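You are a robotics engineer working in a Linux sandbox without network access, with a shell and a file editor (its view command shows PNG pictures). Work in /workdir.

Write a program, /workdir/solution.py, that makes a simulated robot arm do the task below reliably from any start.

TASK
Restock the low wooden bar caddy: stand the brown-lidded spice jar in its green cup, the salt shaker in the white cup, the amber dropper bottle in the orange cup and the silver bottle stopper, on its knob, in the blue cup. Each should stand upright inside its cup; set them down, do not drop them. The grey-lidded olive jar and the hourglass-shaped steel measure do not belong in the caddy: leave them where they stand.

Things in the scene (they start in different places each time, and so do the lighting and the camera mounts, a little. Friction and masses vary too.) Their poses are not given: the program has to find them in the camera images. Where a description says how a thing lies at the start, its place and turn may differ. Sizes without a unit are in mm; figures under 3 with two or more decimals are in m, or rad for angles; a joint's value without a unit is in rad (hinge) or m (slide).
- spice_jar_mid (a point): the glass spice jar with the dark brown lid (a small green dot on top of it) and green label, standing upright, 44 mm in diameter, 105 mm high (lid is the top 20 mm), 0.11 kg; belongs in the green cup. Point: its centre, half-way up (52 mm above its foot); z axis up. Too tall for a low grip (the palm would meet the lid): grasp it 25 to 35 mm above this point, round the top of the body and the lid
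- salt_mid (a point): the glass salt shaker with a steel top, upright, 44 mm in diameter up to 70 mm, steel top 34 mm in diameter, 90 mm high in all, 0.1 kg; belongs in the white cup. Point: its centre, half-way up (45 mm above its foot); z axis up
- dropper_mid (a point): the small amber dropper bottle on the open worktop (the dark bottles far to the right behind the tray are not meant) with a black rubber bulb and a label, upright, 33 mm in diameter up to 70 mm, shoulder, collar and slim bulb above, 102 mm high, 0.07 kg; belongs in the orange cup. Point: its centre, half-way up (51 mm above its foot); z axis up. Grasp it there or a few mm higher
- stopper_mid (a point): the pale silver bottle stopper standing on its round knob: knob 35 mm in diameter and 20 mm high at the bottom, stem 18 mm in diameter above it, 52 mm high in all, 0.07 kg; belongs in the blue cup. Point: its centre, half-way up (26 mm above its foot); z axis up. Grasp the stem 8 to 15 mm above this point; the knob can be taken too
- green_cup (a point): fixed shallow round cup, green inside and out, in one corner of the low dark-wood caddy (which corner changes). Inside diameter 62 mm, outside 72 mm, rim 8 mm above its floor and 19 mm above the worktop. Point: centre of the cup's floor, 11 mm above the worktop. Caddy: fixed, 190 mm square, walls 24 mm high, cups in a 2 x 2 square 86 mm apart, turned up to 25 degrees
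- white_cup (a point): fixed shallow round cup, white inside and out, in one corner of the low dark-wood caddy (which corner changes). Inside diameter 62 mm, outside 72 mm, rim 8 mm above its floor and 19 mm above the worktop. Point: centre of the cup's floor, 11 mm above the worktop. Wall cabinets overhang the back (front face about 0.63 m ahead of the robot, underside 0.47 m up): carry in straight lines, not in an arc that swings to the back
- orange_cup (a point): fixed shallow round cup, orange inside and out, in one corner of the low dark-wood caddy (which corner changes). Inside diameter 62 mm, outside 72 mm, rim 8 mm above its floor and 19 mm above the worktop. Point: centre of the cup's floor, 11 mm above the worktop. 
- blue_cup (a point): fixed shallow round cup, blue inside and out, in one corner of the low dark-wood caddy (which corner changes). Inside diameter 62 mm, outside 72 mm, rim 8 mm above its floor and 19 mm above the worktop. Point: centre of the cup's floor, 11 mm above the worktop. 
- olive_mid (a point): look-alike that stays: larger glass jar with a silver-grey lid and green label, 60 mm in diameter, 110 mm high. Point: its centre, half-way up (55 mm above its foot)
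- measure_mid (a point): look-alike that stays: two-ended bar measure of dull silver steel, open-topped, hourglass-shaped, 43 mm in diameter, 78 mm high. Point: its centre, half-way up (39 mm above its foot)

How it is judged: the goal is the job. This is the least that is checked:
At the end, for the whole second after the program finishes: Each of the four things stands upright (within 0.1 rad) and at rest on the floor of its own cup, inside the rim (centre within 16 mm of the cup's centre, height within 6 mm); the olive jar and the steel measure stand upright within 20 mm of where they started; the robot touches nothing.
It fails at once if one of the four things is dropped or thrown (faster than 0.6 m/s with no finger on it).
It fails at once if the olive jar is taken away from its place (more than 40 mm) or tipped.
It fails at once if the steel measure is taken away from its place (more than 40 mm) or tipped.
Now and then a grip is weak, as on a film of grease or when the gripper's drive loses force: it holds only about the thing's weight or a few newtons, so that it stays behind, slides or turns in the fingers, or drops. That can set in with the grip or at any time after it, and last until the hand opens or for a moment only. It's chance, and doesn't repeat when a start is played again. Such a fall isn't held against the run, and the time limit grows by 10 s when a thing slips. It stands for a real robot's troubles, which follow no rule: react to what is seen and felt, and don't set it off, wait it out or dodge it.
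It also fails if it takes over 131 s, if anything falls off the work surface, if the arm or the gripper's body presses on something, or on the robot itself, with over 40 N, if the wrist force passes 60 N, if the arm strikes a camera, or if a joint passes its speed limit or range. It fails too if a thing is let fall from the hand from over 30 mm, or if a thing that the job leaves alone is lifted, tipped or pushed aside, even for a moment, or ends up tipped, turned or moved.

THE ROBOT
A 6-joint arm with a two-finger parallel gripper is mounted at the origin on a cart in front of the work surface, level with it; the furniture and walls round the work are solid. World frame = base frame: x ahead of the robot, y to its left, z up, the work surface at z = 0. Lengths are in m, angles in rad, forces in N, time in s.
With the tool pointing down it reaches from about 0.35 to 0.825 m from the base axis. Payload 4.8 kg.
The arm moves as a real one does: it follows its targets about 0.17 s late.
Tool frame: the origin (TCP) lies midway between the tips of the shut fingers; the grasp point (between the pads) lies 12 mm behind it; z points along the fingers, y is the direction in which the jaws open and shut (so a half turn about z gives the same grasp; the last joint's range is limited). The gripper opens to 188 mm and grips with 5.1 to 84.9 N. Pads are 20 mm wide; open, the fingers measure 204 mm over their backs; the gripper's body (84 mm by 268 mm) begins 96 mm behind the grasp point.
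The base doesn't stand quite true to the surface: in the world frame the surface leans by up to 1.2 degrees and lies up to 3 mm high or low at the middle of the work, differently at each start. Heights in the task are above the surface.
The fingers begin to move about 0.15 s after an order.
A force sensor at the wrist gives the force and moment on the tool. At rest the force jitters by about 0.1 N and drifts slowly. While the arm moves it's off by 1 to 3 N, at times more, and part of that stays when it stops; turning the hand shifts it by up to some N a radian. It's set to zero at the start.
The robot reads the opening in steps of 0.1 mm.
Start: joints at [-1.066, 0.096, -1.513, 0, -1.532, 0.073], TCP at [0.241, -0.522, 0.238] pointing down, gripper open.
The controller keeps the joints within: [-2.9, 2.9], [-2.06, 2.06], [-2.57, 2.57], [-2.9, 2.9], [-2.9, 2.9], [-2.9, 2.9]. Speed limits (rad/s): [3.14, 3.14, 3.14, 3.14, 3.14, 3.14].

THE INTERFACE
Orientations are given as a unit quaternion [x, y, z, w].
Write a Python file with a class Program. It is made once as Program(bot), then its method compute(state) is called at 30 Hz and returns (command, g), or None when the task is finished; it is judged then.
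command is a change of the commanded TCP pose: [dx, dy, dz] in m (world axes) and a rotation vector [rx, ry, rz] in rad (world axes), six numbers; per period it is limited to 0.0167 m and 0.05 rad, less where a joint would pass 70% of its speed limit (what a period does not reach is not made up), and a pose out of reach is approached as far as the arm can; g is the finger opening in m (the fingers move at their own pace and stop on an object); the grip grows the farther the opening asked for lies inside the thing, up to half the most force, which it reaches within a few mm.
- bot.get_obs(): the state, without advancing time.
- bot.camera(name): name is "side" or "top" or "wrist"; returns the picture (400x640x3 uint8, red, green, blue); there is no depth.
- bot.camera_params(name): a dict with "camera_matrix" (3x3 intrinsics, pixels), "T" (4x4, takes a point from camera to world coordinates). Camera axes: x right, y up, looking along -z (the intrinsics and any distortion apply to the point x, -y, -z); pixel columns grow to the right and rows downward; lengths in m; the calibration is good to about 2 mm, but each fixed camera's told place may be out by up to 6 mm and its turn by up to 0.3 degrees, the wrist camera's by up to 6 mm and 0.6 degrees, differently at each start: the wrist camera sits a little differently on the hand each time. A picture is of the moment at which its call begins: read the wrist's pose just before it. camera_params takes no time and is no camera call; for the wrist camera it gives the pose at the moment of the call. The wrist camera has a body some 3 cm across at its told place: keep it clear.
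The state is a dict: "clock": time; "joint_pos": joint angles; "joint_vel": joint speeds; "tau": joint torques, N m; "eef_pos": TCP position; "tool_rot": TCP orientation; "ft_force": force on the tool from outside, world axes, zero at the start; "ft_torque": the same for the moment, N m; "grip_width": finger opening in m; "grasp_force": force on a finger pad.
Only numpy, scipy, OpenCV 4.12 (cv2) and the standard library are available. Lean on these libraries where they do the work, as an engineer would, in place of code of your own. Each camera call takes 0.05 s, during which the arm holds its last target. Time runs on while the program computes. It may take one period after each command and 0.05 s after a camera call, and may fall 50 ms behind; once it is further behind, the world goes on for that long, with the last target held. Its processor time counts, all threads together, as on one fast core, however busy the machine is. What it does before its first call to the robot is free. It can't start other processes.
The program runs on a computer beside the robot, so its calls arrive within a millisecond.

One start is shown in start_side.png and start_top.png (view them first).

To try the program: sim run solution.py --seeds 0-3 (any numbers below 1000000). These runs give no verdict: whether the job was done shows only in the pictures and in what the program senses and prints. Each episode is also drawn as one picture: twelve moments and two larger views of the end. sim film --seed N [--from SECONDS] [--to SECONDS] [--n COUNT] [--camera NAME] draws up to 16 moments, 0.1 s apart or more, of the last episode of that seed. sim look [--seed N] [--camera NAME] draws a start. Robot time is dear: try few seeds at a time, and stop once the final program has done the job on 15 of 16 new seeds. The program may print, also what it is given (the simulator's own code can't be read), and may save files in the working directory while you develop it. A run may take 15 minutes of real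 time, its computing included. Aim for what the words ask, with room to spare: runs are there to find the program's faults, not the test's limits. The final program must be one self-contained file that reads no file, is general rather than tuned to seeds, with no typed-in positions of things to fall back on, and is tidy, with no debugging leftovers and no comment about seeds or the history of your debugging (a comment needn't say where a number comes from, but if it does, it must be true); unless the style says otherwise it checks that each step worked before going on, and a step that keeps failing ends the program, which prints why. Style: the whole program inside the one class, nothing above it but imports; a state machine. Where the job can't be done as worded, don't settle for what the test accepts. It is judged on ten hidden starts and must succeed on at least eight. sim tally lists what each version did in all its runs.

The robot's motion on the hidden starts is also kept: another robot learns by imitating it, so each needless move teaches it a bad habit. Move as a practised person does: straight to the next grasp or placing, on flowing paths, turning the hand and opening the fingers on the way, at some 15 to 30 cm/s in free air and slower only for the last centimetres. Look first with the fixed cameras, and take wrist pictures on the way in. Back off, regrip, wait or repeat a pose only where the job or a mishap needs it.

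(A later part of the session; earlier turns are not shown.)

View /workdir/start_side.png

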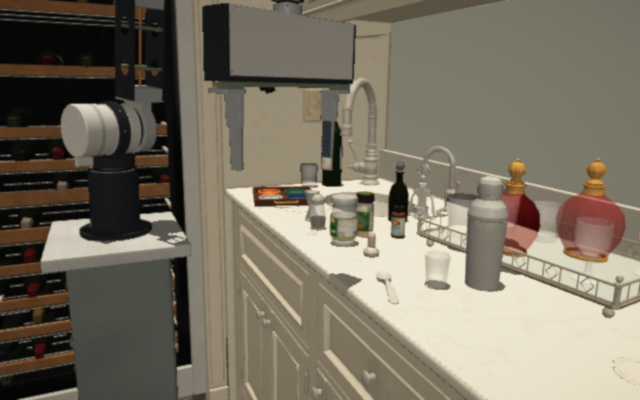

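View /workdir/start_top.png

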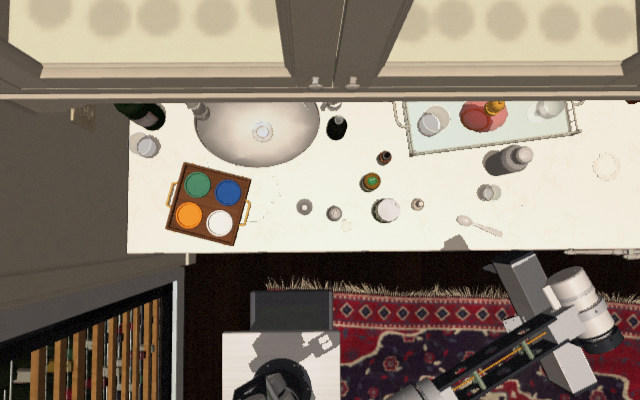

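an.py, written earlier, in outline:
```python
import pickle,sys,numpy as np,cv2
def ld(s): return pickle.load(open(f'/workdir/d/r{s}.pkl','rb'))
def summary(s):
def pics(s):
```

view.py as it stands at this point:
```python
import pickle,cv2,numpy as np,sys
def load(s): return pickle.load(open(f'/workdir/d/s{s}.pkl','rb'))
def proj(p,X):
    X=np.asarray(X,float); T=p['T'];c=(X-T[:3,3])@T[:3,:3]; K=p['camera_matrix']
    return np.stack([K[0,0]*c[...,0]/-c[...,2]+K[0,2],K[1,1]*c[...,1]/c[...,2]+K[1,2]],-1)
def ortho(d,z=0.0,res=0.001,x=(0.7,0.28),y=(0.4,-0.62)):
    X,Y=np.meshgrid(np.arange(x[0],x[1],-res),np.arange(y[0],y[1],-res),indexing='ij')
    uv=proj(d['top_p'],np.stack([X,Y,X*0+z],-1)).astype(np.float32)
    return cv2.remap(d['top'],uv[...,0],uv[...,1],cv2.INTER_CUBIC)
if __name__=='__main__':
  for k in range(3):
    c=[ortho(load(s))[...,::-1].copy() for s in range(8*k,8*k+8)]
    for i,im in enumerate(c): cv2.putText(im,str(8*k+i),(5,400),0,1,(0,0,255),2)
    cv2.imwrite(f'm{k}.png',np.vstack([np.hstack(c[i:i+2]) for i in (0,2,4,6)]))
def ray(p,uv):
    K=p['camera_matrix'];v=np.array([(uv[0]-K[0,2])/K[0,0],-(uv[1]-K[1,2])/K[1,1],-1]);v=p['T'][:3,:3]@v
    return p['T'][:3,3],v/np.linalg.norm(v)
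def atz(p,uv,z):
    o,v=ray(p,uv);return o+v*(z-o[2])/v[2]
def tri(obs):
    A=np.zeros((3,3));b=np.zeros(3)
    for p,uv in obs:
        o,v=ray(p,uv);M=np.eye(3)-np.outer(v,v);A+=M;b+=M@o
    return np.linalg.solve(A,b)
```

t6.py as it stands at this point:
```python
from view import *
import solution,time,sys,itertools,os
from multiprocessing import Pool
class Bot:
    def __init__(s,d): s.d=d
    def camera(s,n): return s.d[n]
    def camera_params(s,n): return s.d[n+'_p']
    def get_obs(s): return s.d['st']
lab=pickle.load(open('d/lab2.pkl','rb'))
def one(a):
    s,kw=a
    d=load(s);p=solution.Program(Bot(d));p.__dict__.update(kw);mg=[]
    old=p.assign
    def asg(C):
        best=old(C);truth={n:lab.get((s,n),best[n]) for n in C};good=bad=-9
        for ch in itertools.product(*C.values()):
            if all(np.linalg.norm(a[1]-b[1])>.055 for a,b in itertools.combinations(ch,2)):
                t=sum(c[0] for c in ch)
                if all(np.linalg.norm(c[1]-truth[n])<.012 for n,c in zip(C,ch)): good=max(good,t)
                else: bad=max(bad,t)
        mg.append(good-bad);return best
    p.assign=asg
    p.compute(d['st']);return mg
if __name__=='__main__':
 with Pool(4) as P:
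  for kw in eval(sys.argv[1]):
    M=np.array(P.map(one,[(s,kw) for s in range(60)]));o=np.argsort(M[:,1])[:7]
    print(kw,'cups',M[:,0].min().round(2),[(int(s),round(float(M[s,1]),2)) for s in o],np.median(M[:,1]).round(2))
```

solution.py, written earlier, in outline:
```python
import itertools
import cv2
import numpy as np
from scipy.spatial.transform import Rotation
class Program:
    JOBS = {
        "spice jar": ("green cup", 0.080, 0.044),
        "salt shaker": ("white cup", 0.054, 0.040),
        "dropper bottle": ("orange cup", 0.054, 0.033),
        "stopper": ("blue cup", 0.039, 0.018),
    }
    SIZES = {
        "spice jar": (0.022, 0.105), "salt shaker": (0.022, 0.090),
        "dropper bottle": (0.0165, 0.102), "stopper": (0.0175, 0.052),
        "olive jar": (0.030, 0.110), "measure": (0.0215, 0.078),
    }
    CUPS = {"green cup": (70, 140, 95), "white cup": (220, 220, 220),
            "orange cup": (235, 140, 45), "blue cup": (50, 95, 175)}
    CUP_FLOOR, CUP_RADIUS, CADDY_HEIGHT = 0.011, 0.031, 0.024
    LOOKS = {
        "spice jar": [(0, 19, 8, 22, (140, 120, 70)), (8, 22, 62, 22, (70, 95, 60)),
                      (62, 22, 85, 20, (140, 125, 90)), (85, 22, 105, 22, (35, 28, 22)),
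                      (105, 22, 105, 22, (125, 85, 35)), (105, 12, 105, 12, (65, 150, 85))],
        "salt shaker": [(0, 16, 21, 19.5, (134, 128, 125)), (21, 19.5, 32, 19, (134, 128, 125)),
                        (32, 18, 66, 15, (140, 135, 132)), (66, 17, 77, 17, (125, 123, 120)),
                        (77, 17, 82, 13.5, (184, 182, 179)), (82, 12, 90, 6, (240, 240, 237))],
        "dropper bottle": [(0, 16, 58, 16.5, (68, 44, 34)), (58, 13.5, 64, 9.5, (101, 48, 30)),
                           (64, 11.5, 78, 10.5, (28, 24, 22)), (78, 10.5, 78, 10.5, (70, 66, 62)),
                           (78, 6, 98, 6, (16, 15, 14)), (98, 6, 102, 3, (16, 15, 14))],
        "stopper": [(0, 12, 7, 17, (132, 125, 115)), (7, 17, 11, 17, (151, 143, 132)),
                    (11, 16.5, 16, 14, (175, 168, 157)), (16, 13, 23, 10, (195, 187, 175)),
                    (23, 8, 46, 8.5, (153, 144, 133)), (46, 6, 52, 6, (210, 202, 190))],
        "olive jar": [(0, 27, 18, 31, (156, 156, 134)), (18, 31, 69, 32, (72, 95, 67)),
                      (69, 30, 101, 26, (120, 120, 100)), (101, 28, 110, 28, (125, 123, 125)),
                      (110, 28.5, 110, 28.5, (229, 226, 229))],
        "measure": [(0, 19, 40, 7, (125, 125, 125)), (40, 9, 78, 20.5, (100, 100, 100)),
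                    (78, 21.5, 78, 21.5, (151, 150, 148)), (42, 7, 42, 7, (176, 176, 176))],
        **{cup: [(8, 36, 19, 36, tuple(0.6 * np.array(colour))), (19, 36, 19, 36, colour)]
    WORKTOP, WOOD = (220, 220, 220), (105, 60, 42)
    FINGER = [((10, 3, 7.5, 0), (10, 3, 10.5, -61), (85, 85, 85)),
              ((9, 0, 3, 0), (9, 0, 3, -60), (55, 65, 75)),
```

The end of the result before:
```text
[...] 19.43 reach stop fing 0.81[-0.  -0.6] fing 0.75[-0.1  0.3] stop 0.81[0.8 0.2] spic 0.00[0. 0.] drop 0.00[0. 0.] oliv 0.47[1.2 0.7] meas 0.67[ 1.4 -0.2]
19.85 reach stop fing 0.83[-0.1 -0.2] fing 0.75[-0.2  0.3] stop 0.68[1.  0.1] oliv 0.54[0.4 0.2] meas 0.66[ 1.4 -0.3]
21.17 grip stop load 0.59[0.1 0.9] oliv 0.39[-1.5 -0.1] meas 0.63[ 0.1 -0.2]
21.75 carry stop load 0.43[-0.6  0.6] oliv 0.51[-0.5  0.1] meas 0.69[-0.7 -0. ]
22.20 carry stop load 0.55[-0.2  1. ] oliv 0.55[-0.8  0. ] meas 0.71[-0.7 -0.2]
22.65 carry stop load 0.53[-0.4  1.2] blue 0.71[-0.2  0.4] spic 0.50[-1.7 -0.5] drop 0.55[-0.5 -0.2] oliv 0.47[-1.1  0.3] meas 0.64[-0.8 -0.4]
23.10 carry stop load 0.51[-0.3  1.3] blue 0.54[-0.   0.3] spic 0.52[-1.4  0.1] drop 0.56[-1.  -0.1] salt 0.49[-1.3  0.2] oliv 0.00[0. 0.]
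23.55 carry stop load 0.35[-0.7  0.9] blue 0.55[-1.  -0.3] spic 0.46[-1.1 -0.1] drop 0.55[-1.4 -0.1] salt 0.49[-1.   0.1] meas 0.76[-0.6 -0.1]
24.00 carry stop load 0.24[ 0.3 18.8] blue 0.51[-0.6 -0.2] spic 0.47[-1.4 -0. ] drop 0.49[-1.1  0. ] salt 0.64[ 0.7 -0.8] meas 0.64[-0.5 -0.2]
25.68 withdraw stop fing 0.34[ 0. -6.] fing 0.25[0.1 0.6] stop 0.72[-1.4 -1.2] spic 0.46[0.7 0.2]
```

```bash
cd /workdir; python3 -c "
from an import *
L,P=ld(2)
for l in L:
    if 15.6<l['st']['clock']<17.9: print('%.2f'%l['st']['clock'],l['state'],1000*l['hand'],l['st']['ft_force'],l['st']['ft_torque']*100,'%.1f %.1f'%(l['st']['grip_width']*1e3,l['st']['grasp_force']))
from scipy.spatial.transform import Rotation as R
for p in P[2:14]:
    st=p['st'];r=R.from_quat(st['tool_rot']);print(1000*r.inv().apply(p['view']['T'][:3,3]-st['eef_pos']))
sheet(2,[21,22,23,24,25,26,27,35])
for s in range(1,7):
  L,P=ld(s);print(s,1000*L[-1]['mean'][:15])
  print('  load',[(p['held'][:2],round(m[1],2),m[2].round().tolist()) for p in P for m in p['m'] if m[0]=='load' and (m[1]<.33 or abs(m[2]).max()>4)])
"; sim film --seed 2 --from 15.7 --to 18.2 --n 12
```

View /workdir/m0.png

```text
15.63 grip [ 542.6 -199.1   78.8] [0.  0.6 1.6] [ 1.2 -1.9  1.1] 43.1 42.4
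15.72 carry [ 542.4 -199.7   78.8] [0.2 0.3 2. ] [17.9 -3.6 -0.6] 43.1 42.4
15.75 carry [ 542.3 -200.    78.8] [-0.1  0.7  2.2] [20.4 -4.  -0.5] 43.1 42.4
15.78 carry [ 542.2 -200.3   78.6] [0.  0.4 1.8] [ 5.3 -3.3 -0.9] 43.4 17.8
15.82 carry [ 542.  -200.5   78.4] [0.  0.2 0.8] [ 5.7 -6.1  0.4] 43.7 9.0
15.85 carry [ 541.8 -200.7   78.3] [-0.5  0.6  0.1] [ 7.7  0.7 -0.7] 43.7 7.6
15.88 carry [ 541.7 -200.9   78.4] [ 1.1  0.1 -0.2] [  1.1 -14.3   0.5] 43.8 7.3
15.92 carry [ 540.7 -200.8   78.4] [1.1 0.8 0.4] [ -2.4 -16.   -1. ] 43.8 7.2
15.95 carry [ 539.  -200.4   78.8] [ 1.1 -0.1 -2.1] [ 0.5 -3.9 -0.3] 43.7 7.2
15.98 carry [ 537.3 -200.    80.6] [-0.3 -0.6 -3.7] [-0.1  1.5 -0.2] 43.7 7.2
16.02 carry [ 536.2 -199.6   84.6] [-0.1 -0.4 -2.5] [ 3.9  2.  -0.1] 43.8 7.2
16.05 carry [ 535.8 -199.5   90.1] [-0.6 -0.4 -1.3] [-1.9  3.6 -0.2] 43.9 7.2
16.08 carry [ 536.1 -199.3   96.2] [-0.4  0.4 -0.6] [-0.9 -0.   0.8] 43.9 7.2
16.12 carry [ 536.8 -199.   102.5] [-0.9  0.6  0. ] [ 0.4  0.6 -0.4] 43.3 42.7
16.15 carry [ 537.7 -198.4  108.3] [-1.9 -4.3 -1.7] [-30.7   6.5  -0.3] 43.3 42.5
16.18 carry [ 538.  -196.2  114.1] [-1.  -4.4 -0.4] [-52.9   3.7  -0.4] 43.3 42.4
16.22 carry [ 538.6 -189.1  119.1] [-1.2 -4.1  0.5] [-40.5   8.4   1. ] 43.3 42.4
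16.25 carry [ 539.7 -180.1  123.4] [-0.1  0.9 -1.3] [20.2 -4.3 -1.4] 43.3 42.5
16.28 carry [ 540.8 -171.7  127.8] [1.  1.7 0.4] [28.3 -3.2 -1.3] 43.3 42.4
16.32 carry [ 542.1 -163.5  131.5] [-0. -1.  2.] [-13.    1.8   0.2] 43.3 42.4
16.35 carry [ 543.1 -154.9  133.8] [ 2.6 -2.   1.8] [-19.3 -14.9  -0.2] 43.3 42.4
16.38 carry [ 543.  -145.9  135.1] [ 0.4 -0.8  0.7] [ 7.2 -4.9 -1.4] 43.3 42.4
16.42 carry [ 542.7 -136.8  135.9] [ 0.6 -0.  -0.4] [8.6 0.6 0.4] 43.3 42.5
16.45 carry [ 542.4 -127.6  136.3] [-0.3 -0.7 -1.7] [-4.1  0.7  0.1] 43.3 42.5
16.53 carry [ 541.8 -104.4  137.1] [-0.1 -2.1 -1. ] [-9.5 -1.8 -0.4] 43.3 42.4
16.57 carry [541.5 -94.6 137.2] [-0.1 -1.5 -0.8] [ 3.8  2.2 -1.5] 43.3 42.5
16.60 carry [541.1 -84.8 137.3] [ 0.1  2.  -0.5] [34.3  1.5 -0.4] 43.3 42.4
16.63 carry [540.8 -76.7 137.3] [-0.6 -0.4 -1.3] [-9.9 -0.8  0.5] 43.3 42.4
16.67 carry [540.4 -68.6 137.3] [-0.4  1.  -2.6] [14.3  0.6 -0. ] 43.3 42.5
16.70 carry [540.  -60.2 137.3] [-1.4 -0.5 -1. ] [1.4 0.1 0. ] 43.3 42.4
16.73 carry [539.6 -51.6 137.4] [-1.4 -2.2 -0.6] [-12.2   1.3   1.2] 43.3 42.4
16.77 carry [539.3 -42.5 137.4] [-1.4 -1.4 -0.6] [-3.8 -0.1 -0.6] 43.3 42.5
16.80 carry [539.1 -33.3 137.4] [-1.3 -0.3 -1.7] [4.4 0.6 0.3] 43.3 42.4
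16.83 carry [538.8 -24.  137.4] [-0.1 -0.  -0.5] [ 4.3  0.1 -0.3] 43.3 42.5
16.87 carry [538.5 -14.7 137.4] [-0.4 -1.5 -0.7] [-0.3 -0.  -0. ] 43.3 42.4
16.90 carry [538.2  -5.4 137.4] [-0.8 -1.3  2.2] [-0.5 -0.9 -0.4] 43.3 42.5
16.98 carry [537.5  18.2 137.5] [-0.1 -1.3 -2.2] [-7.1  0.6 -0.5] 43.3 42.4
17.02 carry [537.2  28.  137.4] [ 1.5  0.5 -0.9] [ 8.3 -1.1 -0.2] 43.3 42.5
17.05 carry [536.8  37.4 137.4] [ 0.3  5.2 -0.6] [55.3  0.7  1.8] 43.3 42.4
17.08 carry [536.2  44.8 137.5] [ 0.6 -0.2 -0.6] [-26.1  -2.8   1.2] 43.3 42.4
17.12 carry [535.5  52.7 137.4] [ 0.4  0.8 -1.7] [-8.  -7.1 -0.1] 43.3 42.4
17.15 carry [534.6  60.9 137.4] [-1.5  0.3 -1.5] [ 9.4  2.7 -1.4] 43.3 42.5
17.18 carry [533.6  69.4 137.4] [-1.9 -1.2 -1.1] [ 1.3  2.3 -0.5] 43.3 42.4
17.22 carry [532.8  78.1 137.3] [-0.5 -0.2 -1.5] [-10.6  -1.2   0.3] 43.3 42.5
17.25 carry [532.2  87.2 137.1] [-0.   0.6 -1. ] [-0.1  2.4 -0.4] 43.3 42.4
17.28 carry [531.6  96.4 136.8] [0.5 0.7 0.3] [ 3.9 -0.5  0.1] 43.3 42.5
17.32 carry [531.1 105.6 136.1] [0.6 1.2 0.7] [ 3.1 -1.1  0. ] 43.3 42.4
17.35 carry [530.6 114.7 135. ] [-0.4  2.  -0.9] [-1.5  0.1 -0.7] 43.3 42.5
17.43 carry [530.2 135.8 129.9] [-0.5  1.7 -0.7] [15.   4.6 -0.1] 43.3 42.4
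17.47 carry [530.4 141.7 126.7] [ 1.   0.4 -2.5] [  8.3 -14.6  -0.7] 43.3 42.5
17.50 release [529.7 146.  124.3] [ 0.7 -0.4  7.8] [-78.5 -11.3  -1.3] 43.3 42.5
17.53 release [529.1 149.4 122.7] [-0.9  3.3  4.4] [41.9 13.9  1.3] 43.3 42.4
17.57 release [528.8 152.2 118.6] [ 0.5  1.  -3.1] [4.4 1.1 1.1] 43.3 42.4
17.60 release [529.1 154.  117.7] [ 1.1 -1.3 -0.1] [-21.1  -2.3   0.2] 43.3 42.4
17.63 release [530.1 155.3 118.3] [ 0.9 -2.9  0.7] [-29.4 -15.1   0.7] 43.3 42.5
17.67 release [530.7 156.9 118.4] [-0.9  1.2 -2. ] [12.3  3.5 -0.3] 44.2 0.2
17.70 release [530.5 157.3 119.5] [-0.6  0.7 -0.6] [11.4  7.   0.1] 48.5 0.0
17.73 reach [530.2 157.3 120.8] [-0.7 -0.2  0.7] [ 2.9  3.4 -0.3] 54.7 0.0
17.77 reach [530.1 157.5 121.4] [-0.4  0.3 -0.3] [ 6.3  0.9 -0.6] 61.6 0.0
17.80 reach [530.1 157.6 121.8] [-0.1  0.1 -0.1] [ 3.8 -2.3  1.2] 65.8 0.0
17.83 reach [530.  157.6 122.2] [0.  0.2 0.1] [ 0.1 -0.6 -0.2] 67.9 0.0
17.87 reach [529.9 157.6 122.6] [-0.1  0.1  0.1] [ 1.3 -1.8 -0.6] 69.0 0.0
[  76.4  -23.8 -203.5]
[  76.4  -23.8 -203.5]
[  76.4  -23.8 -203.5]
[  76.4  -23.8 -203.5]
[  76.4  -23.8 -203.5]
[  76.4  -23.8 -203.5]
[  76.5  -23.8 -203.5]
[  76.4  -23.8 -203.5]
[  76.4  -23.8 -203.5]
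[  76.4  -23.8 -203.5]
[  76.4  -23.8 -203.5]
[  76.5  -23.8 -203.5]
1 [  4.1   3.2  -2.6   4.5   4.3 -11.6   3.5   2.3   0.3   1.4  -2.4   2.8  -0.8  -7.4  -2.5]
  load [('sa', 0.28, [-2.0, -2.0]), ('sa', 0.24, [-1.0, 4.0])]
2 [-0.9  5.5  0.2  0.2  6.3 -5.   0.2 -2.1 -4.2 -1.7 -0.8  2.2 -0.9 11.6 13.9]
  load [('sa', 0.32, [-1.0, -1.0]), ('sp', 0.29, [-4.0, -10.0]), ('sp', 0.3, [-4.0, -10.0]), ('sp', 0.26, [-4.0, -11.0]), ('st', 0.24, [0.0, 19.0])]
3 [ -0.7   1.3  -3.8   4.2   1.  -11.2  -2.1   0.1  -1.8   0.1   1.9  -1.5  -2.6   9.7   5.3]
  load [('st', 0.17, [1.0, -3.0]), ('sa', 0.32, [0.0, -1.0]), ('sa', 0.33, [1.0, -0.0]), ('sa', 0.31, [1.0, -1.0])]
4 [  0.2  -1.3   1.3   3.8   4.4 -15.8   0.3   3.1   2.5   2.   -1.1   4.1   1.9 -11.4  -3. ]
  load [('sa', 0.32, [-1.0, 3.0])]
5 [-1.5 -3.1 -1.2 -0.2  4.4 -5.4  0.2  0.8  0.9  0.1 -0.   3.9 -2.1 -4.5 15.7]
  load [('st', 0.33, [0.0, -0.0])]
6 [ -2.1   2.3  -5.3   4.    2.7 -13.5  -1.5  -0.3  -1.2  -0.1   0.8  -0.2   2.6 -15.4   3.5]
  load [('st', 0.32, [-1.0, -2.0])]
picture: /workdir/pics/part_0_2.png
```

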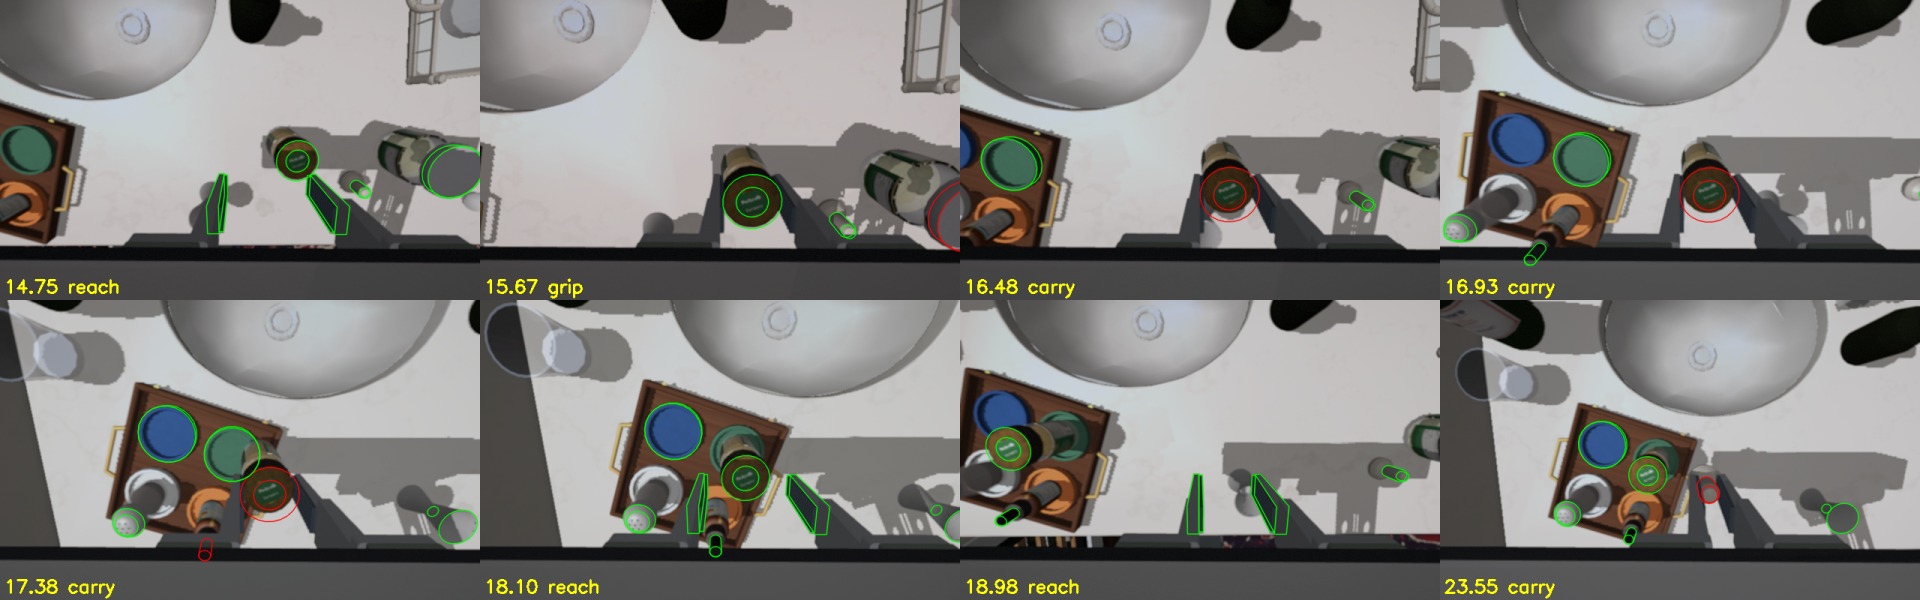

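```bash
cd /workdir; cat > rep.py <<'E'
from an import *
import solution
from scipy.spatial.transform import Rotation as R
from scipy.optimize import least_squares
class Bot:
    def camera(s,n): return s.p['img']
    def camera_params(s,n): return {k:v for k,v in s.p['view'].items() if k!='name'}
    def get_obs(s): return s.p['st']
class Q(solution.Program):
    def sight(s,view,parts,point,slots,ground,hidden=None,reach=None,least=.4):
        sc,sh=s.match(view,parts,8,ground,hidden)[0]
        if sc>least+.03:
            n=slots[-1]; X=point()
            s.out.append(dict(n=n,view={k:v for k,v in view.items() if k!='image'},uv=s.project(view,X)+sh,X=X,cup=n in s.in_cup,sc=sc,v=s.vel,t=s.bot.p['t']))
            s.keep.append((n,view,parts,ground,hidden,sc))
        return False
def meas(seed,keep=False):
    L,P=ld(seed);b=Bot();q=Q(b);q.out=[];q.keep=[];t=np.array([l['st']['clock'] for l in L]);E=np.array([l['st']['eef_pos'] for l in L])
    for p in P[:-2]:
        b.p=p;q.vel=np.array([np.interp(p['t']+.02,t,e)-np.interp(p['t']-.02,t,e) for e in E.T])/.04
        q.in_cup=p['in_cup'];q.held=p['held'];q.thing=p['thing'];q.opening=p['st']['grip_width'];q.grip_mark=None;q.obs=p['st']
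        q.mean=(p['mean'] if p['t']>4 else [x for x in P if x['t']<3.1][-1]['mean']).copy()
        if p['view']['name']=='wrist': q.look()
        elif p['view']['name']=='top':
            v=q.picture('top')
            for n in q.LOOKS: q.observe(v,n,least=.2)
    return (q.out,q.keep) if keep else (q.out,L[-1]['mean'])
if __name__=='__main__':
  np.set_printoptions(precision=2)
  from multiprocessing import Pool
  S=[int(a) for a in sys.argv[1:]]
  with Pool(4) as Pl: D=Pl.map(meas,S)
  pickle.dump(D,open('d/ba.pkl','wb'))
E
python3 rep.py 0 1 2 3 4 5 6; cat > ba.py <<'E'
from rep import *
np.set_printoptions(precision=2)
D=pickle.load(open('d/ba.pkl','rb'));q=solution.Program(None);names=list(q.LOOKS)
def build(M):
    keys=sorted({(m['n'],m['cup']) for m in M if m['n']!='wrist'})
    A=dict(T=np.array([m['view']['T'] for m in M]),K=np.array([m['view']['camera_matrix'] for m in M]),uv=np.array([m['uv'] for m in M]),X=np.array([m['X'] for m in M]),v=np.array([m['v'] for m in M]),
      top=np.array([m['view']['name']=='top' for m in M]),k=np.array([keys.index((m['n'],m['cup'])) if m['n']!='wrist' else -1 for m in M]),
      h=np.array([(.7*q.SIZES[m['n']][1] if m['n'] in q.SIZES else .018)+.011*m['cup'] for m in M]),o=np.array([min(names.index(m['n']),6) if m['n']!='wrist' else 6 for m in M]))
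    x0=np.r_[np.zeros(15),np.concatenate([A['X'][A['k']==i][-1,:2] for i in range(len(keys))])];return A,x0
def res(A,x,g):
    xy=x[15:].reshape(-1,2)[A['k']];h=A['h']+np.r_[g[6:12],0][A['o']]
    X=np.c_[xy-h[:,None]*x[13:15],x[12]+(xy-(.5,-.1))@x[13:15]+h];f=A['k']<0;w=~A['top']
    X=X+A['v']*g[0]*w[:,None]+np.tanh(A['v']/.02)*g[1]*w[:,None]
    X[f]=A['X'][f];e=np.where(A['top'][:,None],x[6:12],x[:6])
    c=np.einsum('ni,nij->nj',X-A['T'][:,:3,3],A['T'][:,:3,:3])-e[:,:3];c=c-np.cross(e[:,3:],c)
    n=c[:,:2]/c[:,2:]*(-1,1);n=n*(1+w[:,None]*(g[2]+g[3]*(n**2).sum(1,keepdims=True)))
    return n*A['K'][:,0,:1]+A['K'][:,:2,2]-A['uv']
sp=np.array([0.004]*3+[0.006]*3+[0.004]*3+[0.003]*3+[0.003,0.012,0.012])
B=[build(M) for M,_ in D];off=np.cumsum([12]+[len(b[1]) for b in B])
for free in ([],[0],[1],[2,3],[0,1,2,3],[0,1,2,3,6,7,8,9,10,11]):
    mask=np.zeros(12);mask[free]=1
    def F(z): return np.concatenate([z[:12]*.1]+[np.r_[res(A,z[off[i]:off[i+1]],z[:12]*mask).ravel(),z[off[i]:off[i]+15]/sp*.7] for i,(A,_) in enumerate(B)])
    r=least_squares(F,np.concatenate([np.zeros(12)]+[b[1] for b in B]),loss='soft_l1',x_scale='jac',max_nfev=15)
    print(free,'cost %.0f'%r.cost,1000*r.x[:12]);print('   mean cam',1000*np.mean([r.x[o:o+12] for o in off[:-1]],0))
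for i,(A,_) in enumerate(B):
    x=r.x[off[i]:off[i+1]];e=res(A,x,r.x[:12]);print(1000*x[:6],1000*x[12:15],'ekf',1000*D[i][1][12:15],[round(float(e[A['o']==o].std()),1) for o in range(7)])
E
python3 ba.py
```

```text
[] cost 1204 [0. 0. 0. 0. 0. 0. 0. 0. 0. 0. 0. 0.]
   mean cam [-0.47  0.71 -0.97  2.18  0.71 -6.69  0.48 -0.46 -0.07 -0.37 -0.36  2.23]
[0] cost 1194 [ 0.1 -0.   0.  -0.  -0.   0.   0.  -0.  -0.   0.  -0.  -0. ]
   mean cam [-0.49  0.71 -1.    2.17  0.74 -6.87  0.49 -0.47 -0.08 -0.37 -0.36  2.34]
[1] cost 1205 [ 0.    0.05 -0.   -0.    0.    0.   -0.    0.    0.    0.    0.   -0.  ]
   mean cam [-0.47  0.7  -0.97  2.16  0.72 -6.68  0.48 -0.47 -0.07 -0.37 -0.36  2.22]
[2, 3] cost 1199 [ 0.    0.    1.21  2.18  0.   -0.    0.    0.   -0.   -0.   -0.    0.  ]
   mean cam [-0.49  0.66 -0.75  2.1   0.81 -6.9   0.5  -0.52 -0.29 -0.41 -0.37  2.42]
[0, 1, 2, 3] cost 1203 [-0.04  0.05  1.2   2.17 -0.   -0.   -0.   -0.    0.    0.   -0.    0.  ]
   mean cam [-0.49  0.66 -0.74  2.1   0.81 -6.88  0.5  -0.52 -0.29 -0.41 -0.37  2.41]
[0, 1, 2, 3, 6, 7, 8, 9, 10, 11] cost 1147 [-0.03  0.05  1.15  2.12 -0.   -0.    0.35  1.27 -0.57 -0.56 -0.12 -0.2 ]
   mean cam [-0.48  0.7  -0.71  2.15  0.78 -6.88  0.5  -0.5  -0.24 -0.4  -0.37  2.38]
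[-0.37  1.14 -2.37  2.66 -0.41 -6.67] [ 2.22  1.31 10.25] ekf [ 2.86  6.21 11.27] [1.4, 2.1, 1.2, 1.0, 1.3, 1.0, 2.1]
[ 1.1   1.86 -0.33  5.51 -0.96 -4.65] [ 0.31 -3.76 -1.05] ekf [-0.8  -7.41 -2.5 ] [0.6, 1.2, 1.3, 0.9, 0.9, 0.7, 1.5]
[-1.15  1.51  0.2   4.17  1.86 -3.41] [-0.54  4.33  3.87] ekf [-0.92 11.61 13.88] [4.0, 1.7, 0.7, 2.2, 1.0, 0.8, 2.0]
[-0.46  0.91 -0.52  2.45  0.62 -8.37] [0.11 0.99 2.37] ekf [-2.61  9.72  5.28] [0.7, 0.6, 0.8, 0.6, 0.4, 0.4, 1.0]
[ -0.38  -0.22   0.53   0.11   1.52 -12.4 ] [-0.18  0.7  -1.99] ekf [  1.86 -11.43  -3.04] [0.7, 0.5, 0.8, 0.6, 0.9, 0.4, 0.5]
[-1.08 -1.41  0.34 -3.15  1.42 -4.52] [-0.4  -4.89  5.8 ] ekf [-2.09 -4.49 15.67] [0.6, 1.5, 0.8, 0.8, 1.2, 1.3, 1.2]
[-1.04  1.11 -2.79  3.32  1.44 -8.16] [ 2.61 -0.41  5.94] ekf [  2.57 -15.44   3.45] [1.2, 1.8, 1.5, 0.9, 1.0, 2.0, 1.4]
```

```bash
cd /workdir; python3 - <<'E'
s=open('ba.py').read()
s=s.replace("    r=least_squares(F,np.concatenate([np.zeros(12)]+[b[1] for b in B]),loss='soft_l1',x_scale='jac',max_nfev=15)","""    z=np.concatenate([np.zeros(12)]+[b[1] for b in B])
    for it in range(7):
        f=F(z)
        if it<2: J=np.array([(F(z+1e-6*e)-f)/1e-6 for e in np.eye(len(z))]).T
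        w=1/np.sqrt(1+f**2) if it else np.ones(len(f));z=z-np.linalg.solve(J.T@(J*w[:,None]),J.T@(w*f))
    class r: x=z;cost=(np.sqrt(1+F(z)**2)-1).sum()""")
open('ba.py','w').write(s)
E
python3 ba.py
```

```text
[] cost 242 [0. 0. 0. 0. 0. 0. 0. 0. 0. 0. 0. 0.]
   mean cam [ -0.48   1.76  -2.03   2.78   3.09 -11.17   0.15   0.29  -0.8    0.07  -0.23   1.72]
[0] cost 241 [0.25 0.   0.   0.   0.   0.   0.   0.   0.   0.   0.   0.  ]
   mean cam [ -0.46   1.76  -2.02   2.78   3.19 -11.18   0.14   0.28  -0.83   0.06  -0.24   1.69]
[1] cost 241 [0.   0.04 0.   0.   0.   0.   0.   0.   0.   0.   0.   0.  ]
   mean cam [ -0.47   1.77  -2.01   2.71   3.18 -11.15   0.14   0.28  -0.79   0.06  -0.23   1.71]
[2, 3] cost 237 [ 0.    0.   -2.12  2.26  0.    0.    0.    0.    0.    0.    0.    0.  ]
   mean cam [ -0.46   1.75  -2.34   2.89   3.25 -11.13   0.12   0.29  -0.77   0.06  -0.21   1.75]
[0, 1, 2, 3] cost 235 [ 0.32  0.   -2.29  2.45  0.    0.    0.    0.    0.    0.    0.    0.  ]
   mean cam [ -0.43   1.75  -2.35   2.89   3.39 -11.13   0.11   0.28  -0.8    0.06  -0.21   1.72]
[0, 1, 2, 3, 6, 7, 8, 9, 10, 11] cost 168 [ 0.3   0.01 -2.1   2.2   0.    0.    0.52  1.4  -1.52 -1.49  0.32 -0.42]
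   mean cam [ -0.51   1.75  -2.31   2.91   3.03 -11.15   0.11   0.28  -0.97   0.07  -0.26   1.61]
[ -2.82   4.25  -2.45   4.77  -2.63 -14.72] [ 2.24 -0.15 11.24] ekf [ 2.86  6.21 11.27] [0.3, 1.1, 0.2, 0.2, 0.2, 0.2, 0.3]
[  3.97   3.33  -3.04   3.72   3.48 -12.17] [ -1.03 -20.81  -1.55] ekf [-0.8  -7.41 -2.5 ] [0.3, 0.7, 0.5, 0.2, 0.4, 0.2, 0.4]
[-0.73  5.58 -0.37 -0.26  6.83 -5.2 ] [-1.11  4.47 12.72] ekf [-0.92 11.61 13.88] [0.6, 0.6, 0.6, 0.4, 0.5, 0.5, 0.5]
[ -0.72   1.17  -4.52   4.36   0.83 -11.42] [-3.08 11.78  5.73] ekf [-2.61  9.72  5.28] [0.2, 0.2, 0.2, 0.3, 0.3, 0.4, 0.3]
[  0.24  -0.99   1.36   2.74   5.05 -15.97] [  2.08 -13.12  -0.79] ekf [  1.86 -11.43  -3.04] [0.3, 0.4, 0.4, 0.2, 0.4, 0.2, 0.3]
[-1.47 -3.11 -1.32 -0.11  4.94 -5.18] [-2.08 -3.42 17.69] ekf [-2.09 -4.49 15.67] [0.3, 0.9, 0.2, 0.3, 0.3, 0.2, 0.2]
[ -2.03   2.    -5.82   5.16   2.71 -13.41] [  2.21 -17.76   4.96] ekf [  2.57 -15.44   3.45] [0.3, 1.1, 0.7, 0.3, 0.3, 0.3, 0.3]
```

```bash
cd /workdir; cat > kin.py <<'E'
from an import *
from scipy.spatial.transform import Rotation as R
from scipy.optimize import least_squares
np.set_printoptions(precision=4)
S=[l['st'] for s in range(7) for l in ld(s)[0][::5]]+[l[0] for l in pickle.load(open('d/f2.pkl','rb'))[0][::3]]
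q=np.array([s['joint_pos'] for s in S]);p=np.array([s['eef_pos'] for s in S]);r=R.from_quat([s['tool_rot'] for s in S])
import itertools
for s4,s6 in itertools.product((1,-1),(1,-1)):
  for o in (0,np.pi):
    m=R.from_euler('ZY',np.c_[q[:,0],q[:,1]-q[:,2]])*R.from_euler('ZYZ',np.c_[s4*q[:,3],-q[:,4],s6*q[:,5]+o]);print(s4,s6,o,(m.inv()*r).magnitude().max())
def f(x):
    d,a,b,off,L,e,r0=x;t=q[:,1]-q[:,2]
    rad=r0+a*np.sin(q[:,1])+b*np.sin(t)+e*np.cos(t);z=d+a*np.cos(q[:,1])+b*np.cos(t)-e*np.sin(t)
    return (R.from_euler('z',q[:,0]).apply(np.c_[rad,off+0*z,z])+r.apply([0,0,L])-p).ravel()
o=least_squares(f,[.2,.4,.5,-.04,.36,0,0]);print(o.x,o.fun.std(),q.min(0),q.max(0))
for s in (3,4,6):
  L,P=ld(s);print(s,[(1000*(b['hand']-b['pose'][:3])).round(1).tolist() for a,b in zip(L,L[1:]) if a['state']!=b['state'] and b['state'] in('carry','release')])
E
python3 kin.py
cat > fit2.py <<'E'
from rep import *
import copy
from multiprocessing import Pool
from view import load
cv2.setNumThreads(1)
lab=pickle.load(open('d/lab2.pkl','rb'))
# views re-centred on the bundle-adjusted estimate, so that heights stay true
q=solution.Program(None);DATA={}
for s in range(7):
    L,P=ld(s);b=Bot();z=Q(b);z.vel=0
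    for p in P[2:-2]:
        if p['t']<6: continue
        b.p=p;z.out=[];z.keep=[];z.in_cup=p['in_cup'];z.held=p['held'];z.thing=p['thing'];z.opening=0;z.grip_mark=None;z.obs=p['st'];z.mean=p['mean'].copy()
        cams={};om=z.match;rec=[]
        def spy(view,parts,reach,ground,hidden=None,count=1):
            rec.append((view,parts,ground,hidden));return om(view,parts,reach,ground,hidden,count)
        z.match=spy;z.look();z.match=om
        for view,parts,ground,hidden in rec:
            n=[k for k in z.LOOKS if [c for *_,c in z.LOOKS[k]]==[c for _,c in parts]][0]
            if om(view,parts,3,ground,hidden)[0][0]>.2:
                r,a=z.camera_pose(view);T=np.eye(4);T[:3,:3]=r;T[:3,3]=a
                DATA.setdefault(n,[]).append((dict(view,T=T,name='x'),parts[0][0][:24].mean(0)-.001*z.LOOKS[n][0][0]*z.UP,np.r_[-z.mean[13:15],1] if n!=p['held'] else z.UP,ground,hidden))
class B2:
    def camera(s,n): return s.d[n]
    def camera_params(s,n): return s.d[n+'_p']
b=B2();z=solution.Program(b);TOP=[]
for s in range(24): b.d=load(s);TOP.append(z.picture('top'))
G=['salt shaker','stopper','measure']
def fit(g):
    p=solution.Program(None);p.LOOKS=dict(p.LOOKS);W=DATA[g];W=W[::max(1,len(W)//36)]
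    T=lambda h,st=1:[(TOP[s],np.r_[lab[s,h],0],p.UP,p.ground(g),None) for s in range(0,24,st)]
    sets=[W,T(g)]+([T(h,2) for h in G if h!=g] if g in G else [])
    def J():
        a=[]
        for S in sets:
            m=[p.match(v,p.solid(g,f,ax),3,gr,h)[0] for v,f,ax,gr,h in S];a.append(np.mean([x[0] for x in m]))
            if S is W: e=np.mean([np.linalg.norm(x[1]) for x in m])
        return a[0]+.8*a[1]-.25*sum(a[2:])-.05*e,np.round(a+[e],2).tolist()
    base=p.LOOKS[g];top=max(b[2] for b in base);best,inf=J();print(g,len(W),inf,flush=True)
    for rnd in range(3):
      for k in range(len(base)):
        for what in ('c','r','r0','r1','z'):
          for sg in (1,-1):
            old=p.LOOKS[g];new=[list(b) for b in old];b=new[k]
            if what=='c': b[4]=tuple(min(240,int(v*(1+.12*sg))) for v in b[4])
            if what in('r','r0'): b[1]+=.5*sg*(2 if rnd==0 else 1)
            if what in('r','r1'): b[3]+=.5*sg*(2 if rnd==0 else 1)
            if what=='z':
                if b[2]==top or k+1==len(new) or new[k+1][0]!=b[2] or new[k+1][2]<=b[2]+2: continue
                b[2]+=2*sg;new[k+1][0]=b[2]
            p.LOOKS[g]=[tuple(b) for b in new];j,i2=J()
            if j>best+.002: best,inf=j,i2;break
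            p.LOOKS[g]=old
    print(g,inf,p.LOOKS[g],flush=True)
with Pool(4) as P_: P_.map(fit,['salt shaker','stopper','dropper bottle','spice jar','orange cup','green cup','blue cup','white cup'],1)
E
time python3 fit2.py
```

```text
1 1 0 3.141592653589793
1 1 3.141592653589793 6.834186376632185e-16
1 -1 0 3.1414331851080908
1 -1 3.141592653589793 3.1305659780345567
-1 1 0 3.1415920658969028
-1 1 3.141592653589793 0.2521554413451216
-1 -1 0 3.141148724468876
-1 -1 3.141592653589793 3.136379748940749
[ 0.2444  0.3856  0.537  -0.0419  0.3691 -0.0002 -0.0003] 0.0008718511846048885 [-1.0697 -0.2921 -2.1196 -0.1261 -1.532  -0.9301] [ 0.6202  0.424  -1.3889  0.0724 -0.9952  1.786 ]
3 [[1.1, 0.7, 1.3], [0.7, -0.9, 0.0], [0.3, 1.8, -0.3], [0.2, 2.7, 0.0], [0.3, 0.9, -0.4], [0.1, 2.3, 0.0], [0.1, 0.2, 0.1], [-1.1, 2.9, 0.0]]
4 [[-0.6, -0.3, 0.8], [-0.3, -0.8, 0.0], [-0.0, -0.4, 1.2], [-1.0, 1.4, 0.0], [0.3, 0.8, -0.2], [-0.0, 2.5, 0.0], [0.3, 0.8, -0.3], [0.3, 2.4, 0.0]]
6 [[-0.6, -0.5, 0.3], [-0.4, -0.9, 0.0], [-1.0, -1.0, 0.8], [-0.7, -0.1, 0.0], [-0.3, 0.6, -0.4], [-0.1, 2.4, 0.0], [-1.0, -0.6, 0.3], [-0.9, 2.4, 0.0]]
dropper bottle 39 [0.6, 0.81, 1.16]
stopper 44 [0.67, 0.77, 0.35, 0.5, 0.85]
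spice jar 37 [0.46, 0.77, 0.97]
salt shaker 39 [0.51, 0.8, 0.28, 0.47, 1.24]
dropper bottle [0.62, 0.83, 0.98] [(0, 16, 56, 16.0, (51, 33, 25)), (56, 14.5, 64, 10.5, (101, 48, 30)), (64, 12.0, 78, 10.5, (28, 24, 22)), (78, 10.5, 76, 10.5, (70, 66, 62)), (76, 6.5, 96, 6, (16, 15, 14)), (96, 6, 102, 3, (16, 15, 14))]
orange cup 37 [0.42, 0.59, 0.64]
stopper [0.7, 0.76, 0.34, 0.49, 0.72] [(0, 12, 7, 17, (132, 125, 115)), (7, 16.0, 11, 17, (169, 160, 147)), (11, 16.5, 16, 14, (175, 168, 157)), (16, 13, 21, 10, (195, 187, 175)), (21, 8, 46, 8.5, (150, 141, 131)), (46, 4.0, 52, 6, (210, 202, 190))]
green cup 61 [0.54, 0.61, 0.54]
spice jar [0.51, 0.78, 0.89] [(0, 19, 12, 22, (140, 120, 70)), (12, 22, 64, 22, (70, 95, 60)), (64, 22.5, 85, 20.5, (156, 140, 100)), (85, 22.5, 105, 21.0, (35, 28, 22)), (105, 21.0, 105, 21.0, (125, 85, 35)), (105, 12, 105, 12, (65, 150, 85))]
blue cup 56 [0.53, 0.61, 0.62]
salt shaker [0.53, 0.81, 0.29, 0.51, 1.18] [(0, 16, 27, 19.5, (134, 128, 125)), (27, 20.0, 32, 19, (150, 143, 140)), (32, 18, 66, 15, (140, 135, 132)), (66, 17, 77, 17, (125, 123, 120)), (77, 17, 82, 13.5, (184, 182, 179)), (82, 12, 90, 6, (211, 211, 208))]
orange cup [0.47, 0.61, 0.75] [(8, 36, 19, 36, (109, 64, 20)), (19, 36, 19, 36, (185, 120, 38))]
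white cup 36 [0.68, 0.72, 0.42]
green cup [0.56, 0.63, 0.54] [(8, 36, 19, 36, (27, 56, 38)), (19, 36, 19, 36, (61, 123, 83))]
blue cup [0.58, 0.64, 0.67] [(8, 35.0, 19, 35.0, (19, 38, 70)), (19, 35.5, 19, 35.5, (44, 83, 154))]
white cup [0.7, 0.73, 0.43] [(8, 35.0, 19, 35.0, (116, 116, 116)), (19, 36, 19, 36, (193, 193, 193))]

real	1m3.173s
user	3m29.088s
sys	0m0.646s
```

```bash
cd /workdir; cat >> kin.py <<'E'
def f2(x):
    d,a,b,off,L,off2=x;t=q[:,1]-q[:,2]
    rad=a*np.sin(q[:,1])+b*np.sin(t);z=d+a*np.cos(q[:,1])+b*np.cos(t)
    ax=(R.from_euler('ZY',np.c_[q[:,0],t])*R.from_euler('z',q[:,3])).apply([0,1,0])
    return (R.from_euler('z',q[:,0]).apply(np.c_[rad,off+0*z,z])+off2*ax+r.apply([0,0,L])-p).ravel()
o=least_squares(f2,[.2,.4,.5,-.04,.36,0]);print(o.x,o.fun.std())
E
python3 kin.py | tail -1
cat > t7.py <<'E'
from t6 import *
from scipy.spatial.transform import Rotation as R
np.set_printoptions(precision=1,suppress=True)
for s in range(30):
    d=load(s);p=solution.Program(Bot(d));v=p.picture('wrist');o=d['st'];rot=R.from_quat(o['tool_rot']);tcp=o['eef_pos']
    roots=np.zeros((400,640),np.uint8);roots[int(p.project(v,tcp+rot.apply([0,0,-.052]))[1]):]=1
    r=[p.match(v,[(tcp+rot.apply(a),c) for a,c in p.finger(sd,o['grip_width'])][:2],20,p.WORKTOP,roots,2) for sd in(-1,1)]
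    print(s,*['%.2f %s (%.2f)'%(x[0][0],x[0][1],x[1][0]) for x in r])
E
python3 t7.py; python3 -c "
from an import *
for s in range(1,7):
  L,P=ld(s);print(s,[[round(m[1],2) for m in p['m'] if m[0]=='finger'] for p in P[2:6]],1000*[l for l in L if l['state']=='grip'][0]['hand'])"
```

```text
[ 0.2439  0.3863  0.5367  0.0108  0.3692 -0.0526] 6.0794342253810464e-12
0 0.64 [ 2.1 10. ] (0.32) 0.28 [-8.6  6.7] (0.28)
1 0.66 [-6.1  7. ] (0.30) 0.19 [15.9 17.1] (0.18)
2 0.60 [2.8 8.8] (0.25) 0.19 [20. 18.] (0.15)
3 0.78 [-2.   4.7] (0.34) 0.33 [6.3 9.8] (0.33)
4 0.68 [ 2.1 -0.1] (0.25) 0.17 [-19.4  -6.7] (0.17)
5 0.61 [ 3.3 -5.6] (0.22) 0.17 [ 5. -6.] (0.16)
6 0.62 [1.  6.1] (0.21) 0.18 [18.9  8. ] (0.16)
7 0.75 [-2.8  5.1] (0.31) 0.27 [9. 6.] (0.27)
8 0.68 [-2.8  5.2] (0.24) 0.21 [20. 17.] (0.16)
9 0.70 [3.8 3. ] (0.25) 0.20 [17.7  6.2] (0.19)
10 0.61 [-4.1  6.9] (0.28) 0.21 [17. 19.] (0.20)
11 0.61 [5.9 9. ] (0.25) 0.22 [19.  17.1] (0.15)
12 0.62 [-3.5  1.6] (0.23) 0.20 [17.   7.1] (0.17)
13 0.74 [4.7 3.8] (0.32) 0.33 [0.5 5.4] (0.33)
14 0.65 [2.  7.9] (0.29) 0.25 [11.8 10.1] (0.21)
15 0.52 [-11.2   3.7] (0.28) 0.22 [17.8 15.1] (0.18)
16 0.68 [-1.7  9.4] (0.29) 0.23 [20. 19.] (0.22)
17 0.62 [-3.6 -1.6] (0.28) 0.19 [17.8 12.1] (0.18)
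18 0.60 [ 0.2 10.2] (0.31) 0.25 [ 9.  12.1] (0.21)
19 0.70 [-4.9  3.8] (0.27) 0.22 [12.3 13.9] (0.20)
20 0.71 [-0.9  4.8] (0.31) 0.31 [0.  6.1] (0.31)
21 0.50 [ 0.7 -0.1] (0.17) 0.18 [-14.8  -6.1] (0.17)
22 0.60 [3.  5.8] (0.25) 0.21 [18.9 12.1] (0.19)
23 0.72 [-0.8  8. ] (0.30) 0.18 [20. 14.] (0.17)
24 0.53 [-7.7 -6. ] (0.25) 0.19 [-4.3 -8.1] (0.18)
25 0.68 [-5.9  7.1] (0.30) 0.15 [-10.3  10. ] (0.15)
26 0.60 [-1.8 10.4] (0.25) 0.20 [15. 20.] (0.15)
27 0.53 [8.1 1.2] (0.19) 0.21 [15.   9.1] (0.20)
28 0.67 [-2.9 -3.8] (0.22) 0.19 [18.2  6.9] (0.19)
29 0.66 [ 0.1 10.8] (0.28) 0.22 [13.1 11. ] (0.22)
1 [[], [0.6, 0.27], [0.62, 0.77], []] [ 522.  -249.8   82. ]
2 [[], [0.38, 0.33], [0.71, 0.7], []] [ 487.9 -433.8   51.8]
3 [[], [0.57, 0.28], [], []] [ 449.9 -427.2   86.7]
4 [[], [0.62, 0.34], [], []] [ 425.5 -369.2   41.8]
5 [[0.72, 0.24], [0.72, 0.69], [], []] [ 529.7 -390.2   82.8]
6 [[], [0.44, 0.24], [], []] [ 448.  -401.7   56.1]
```

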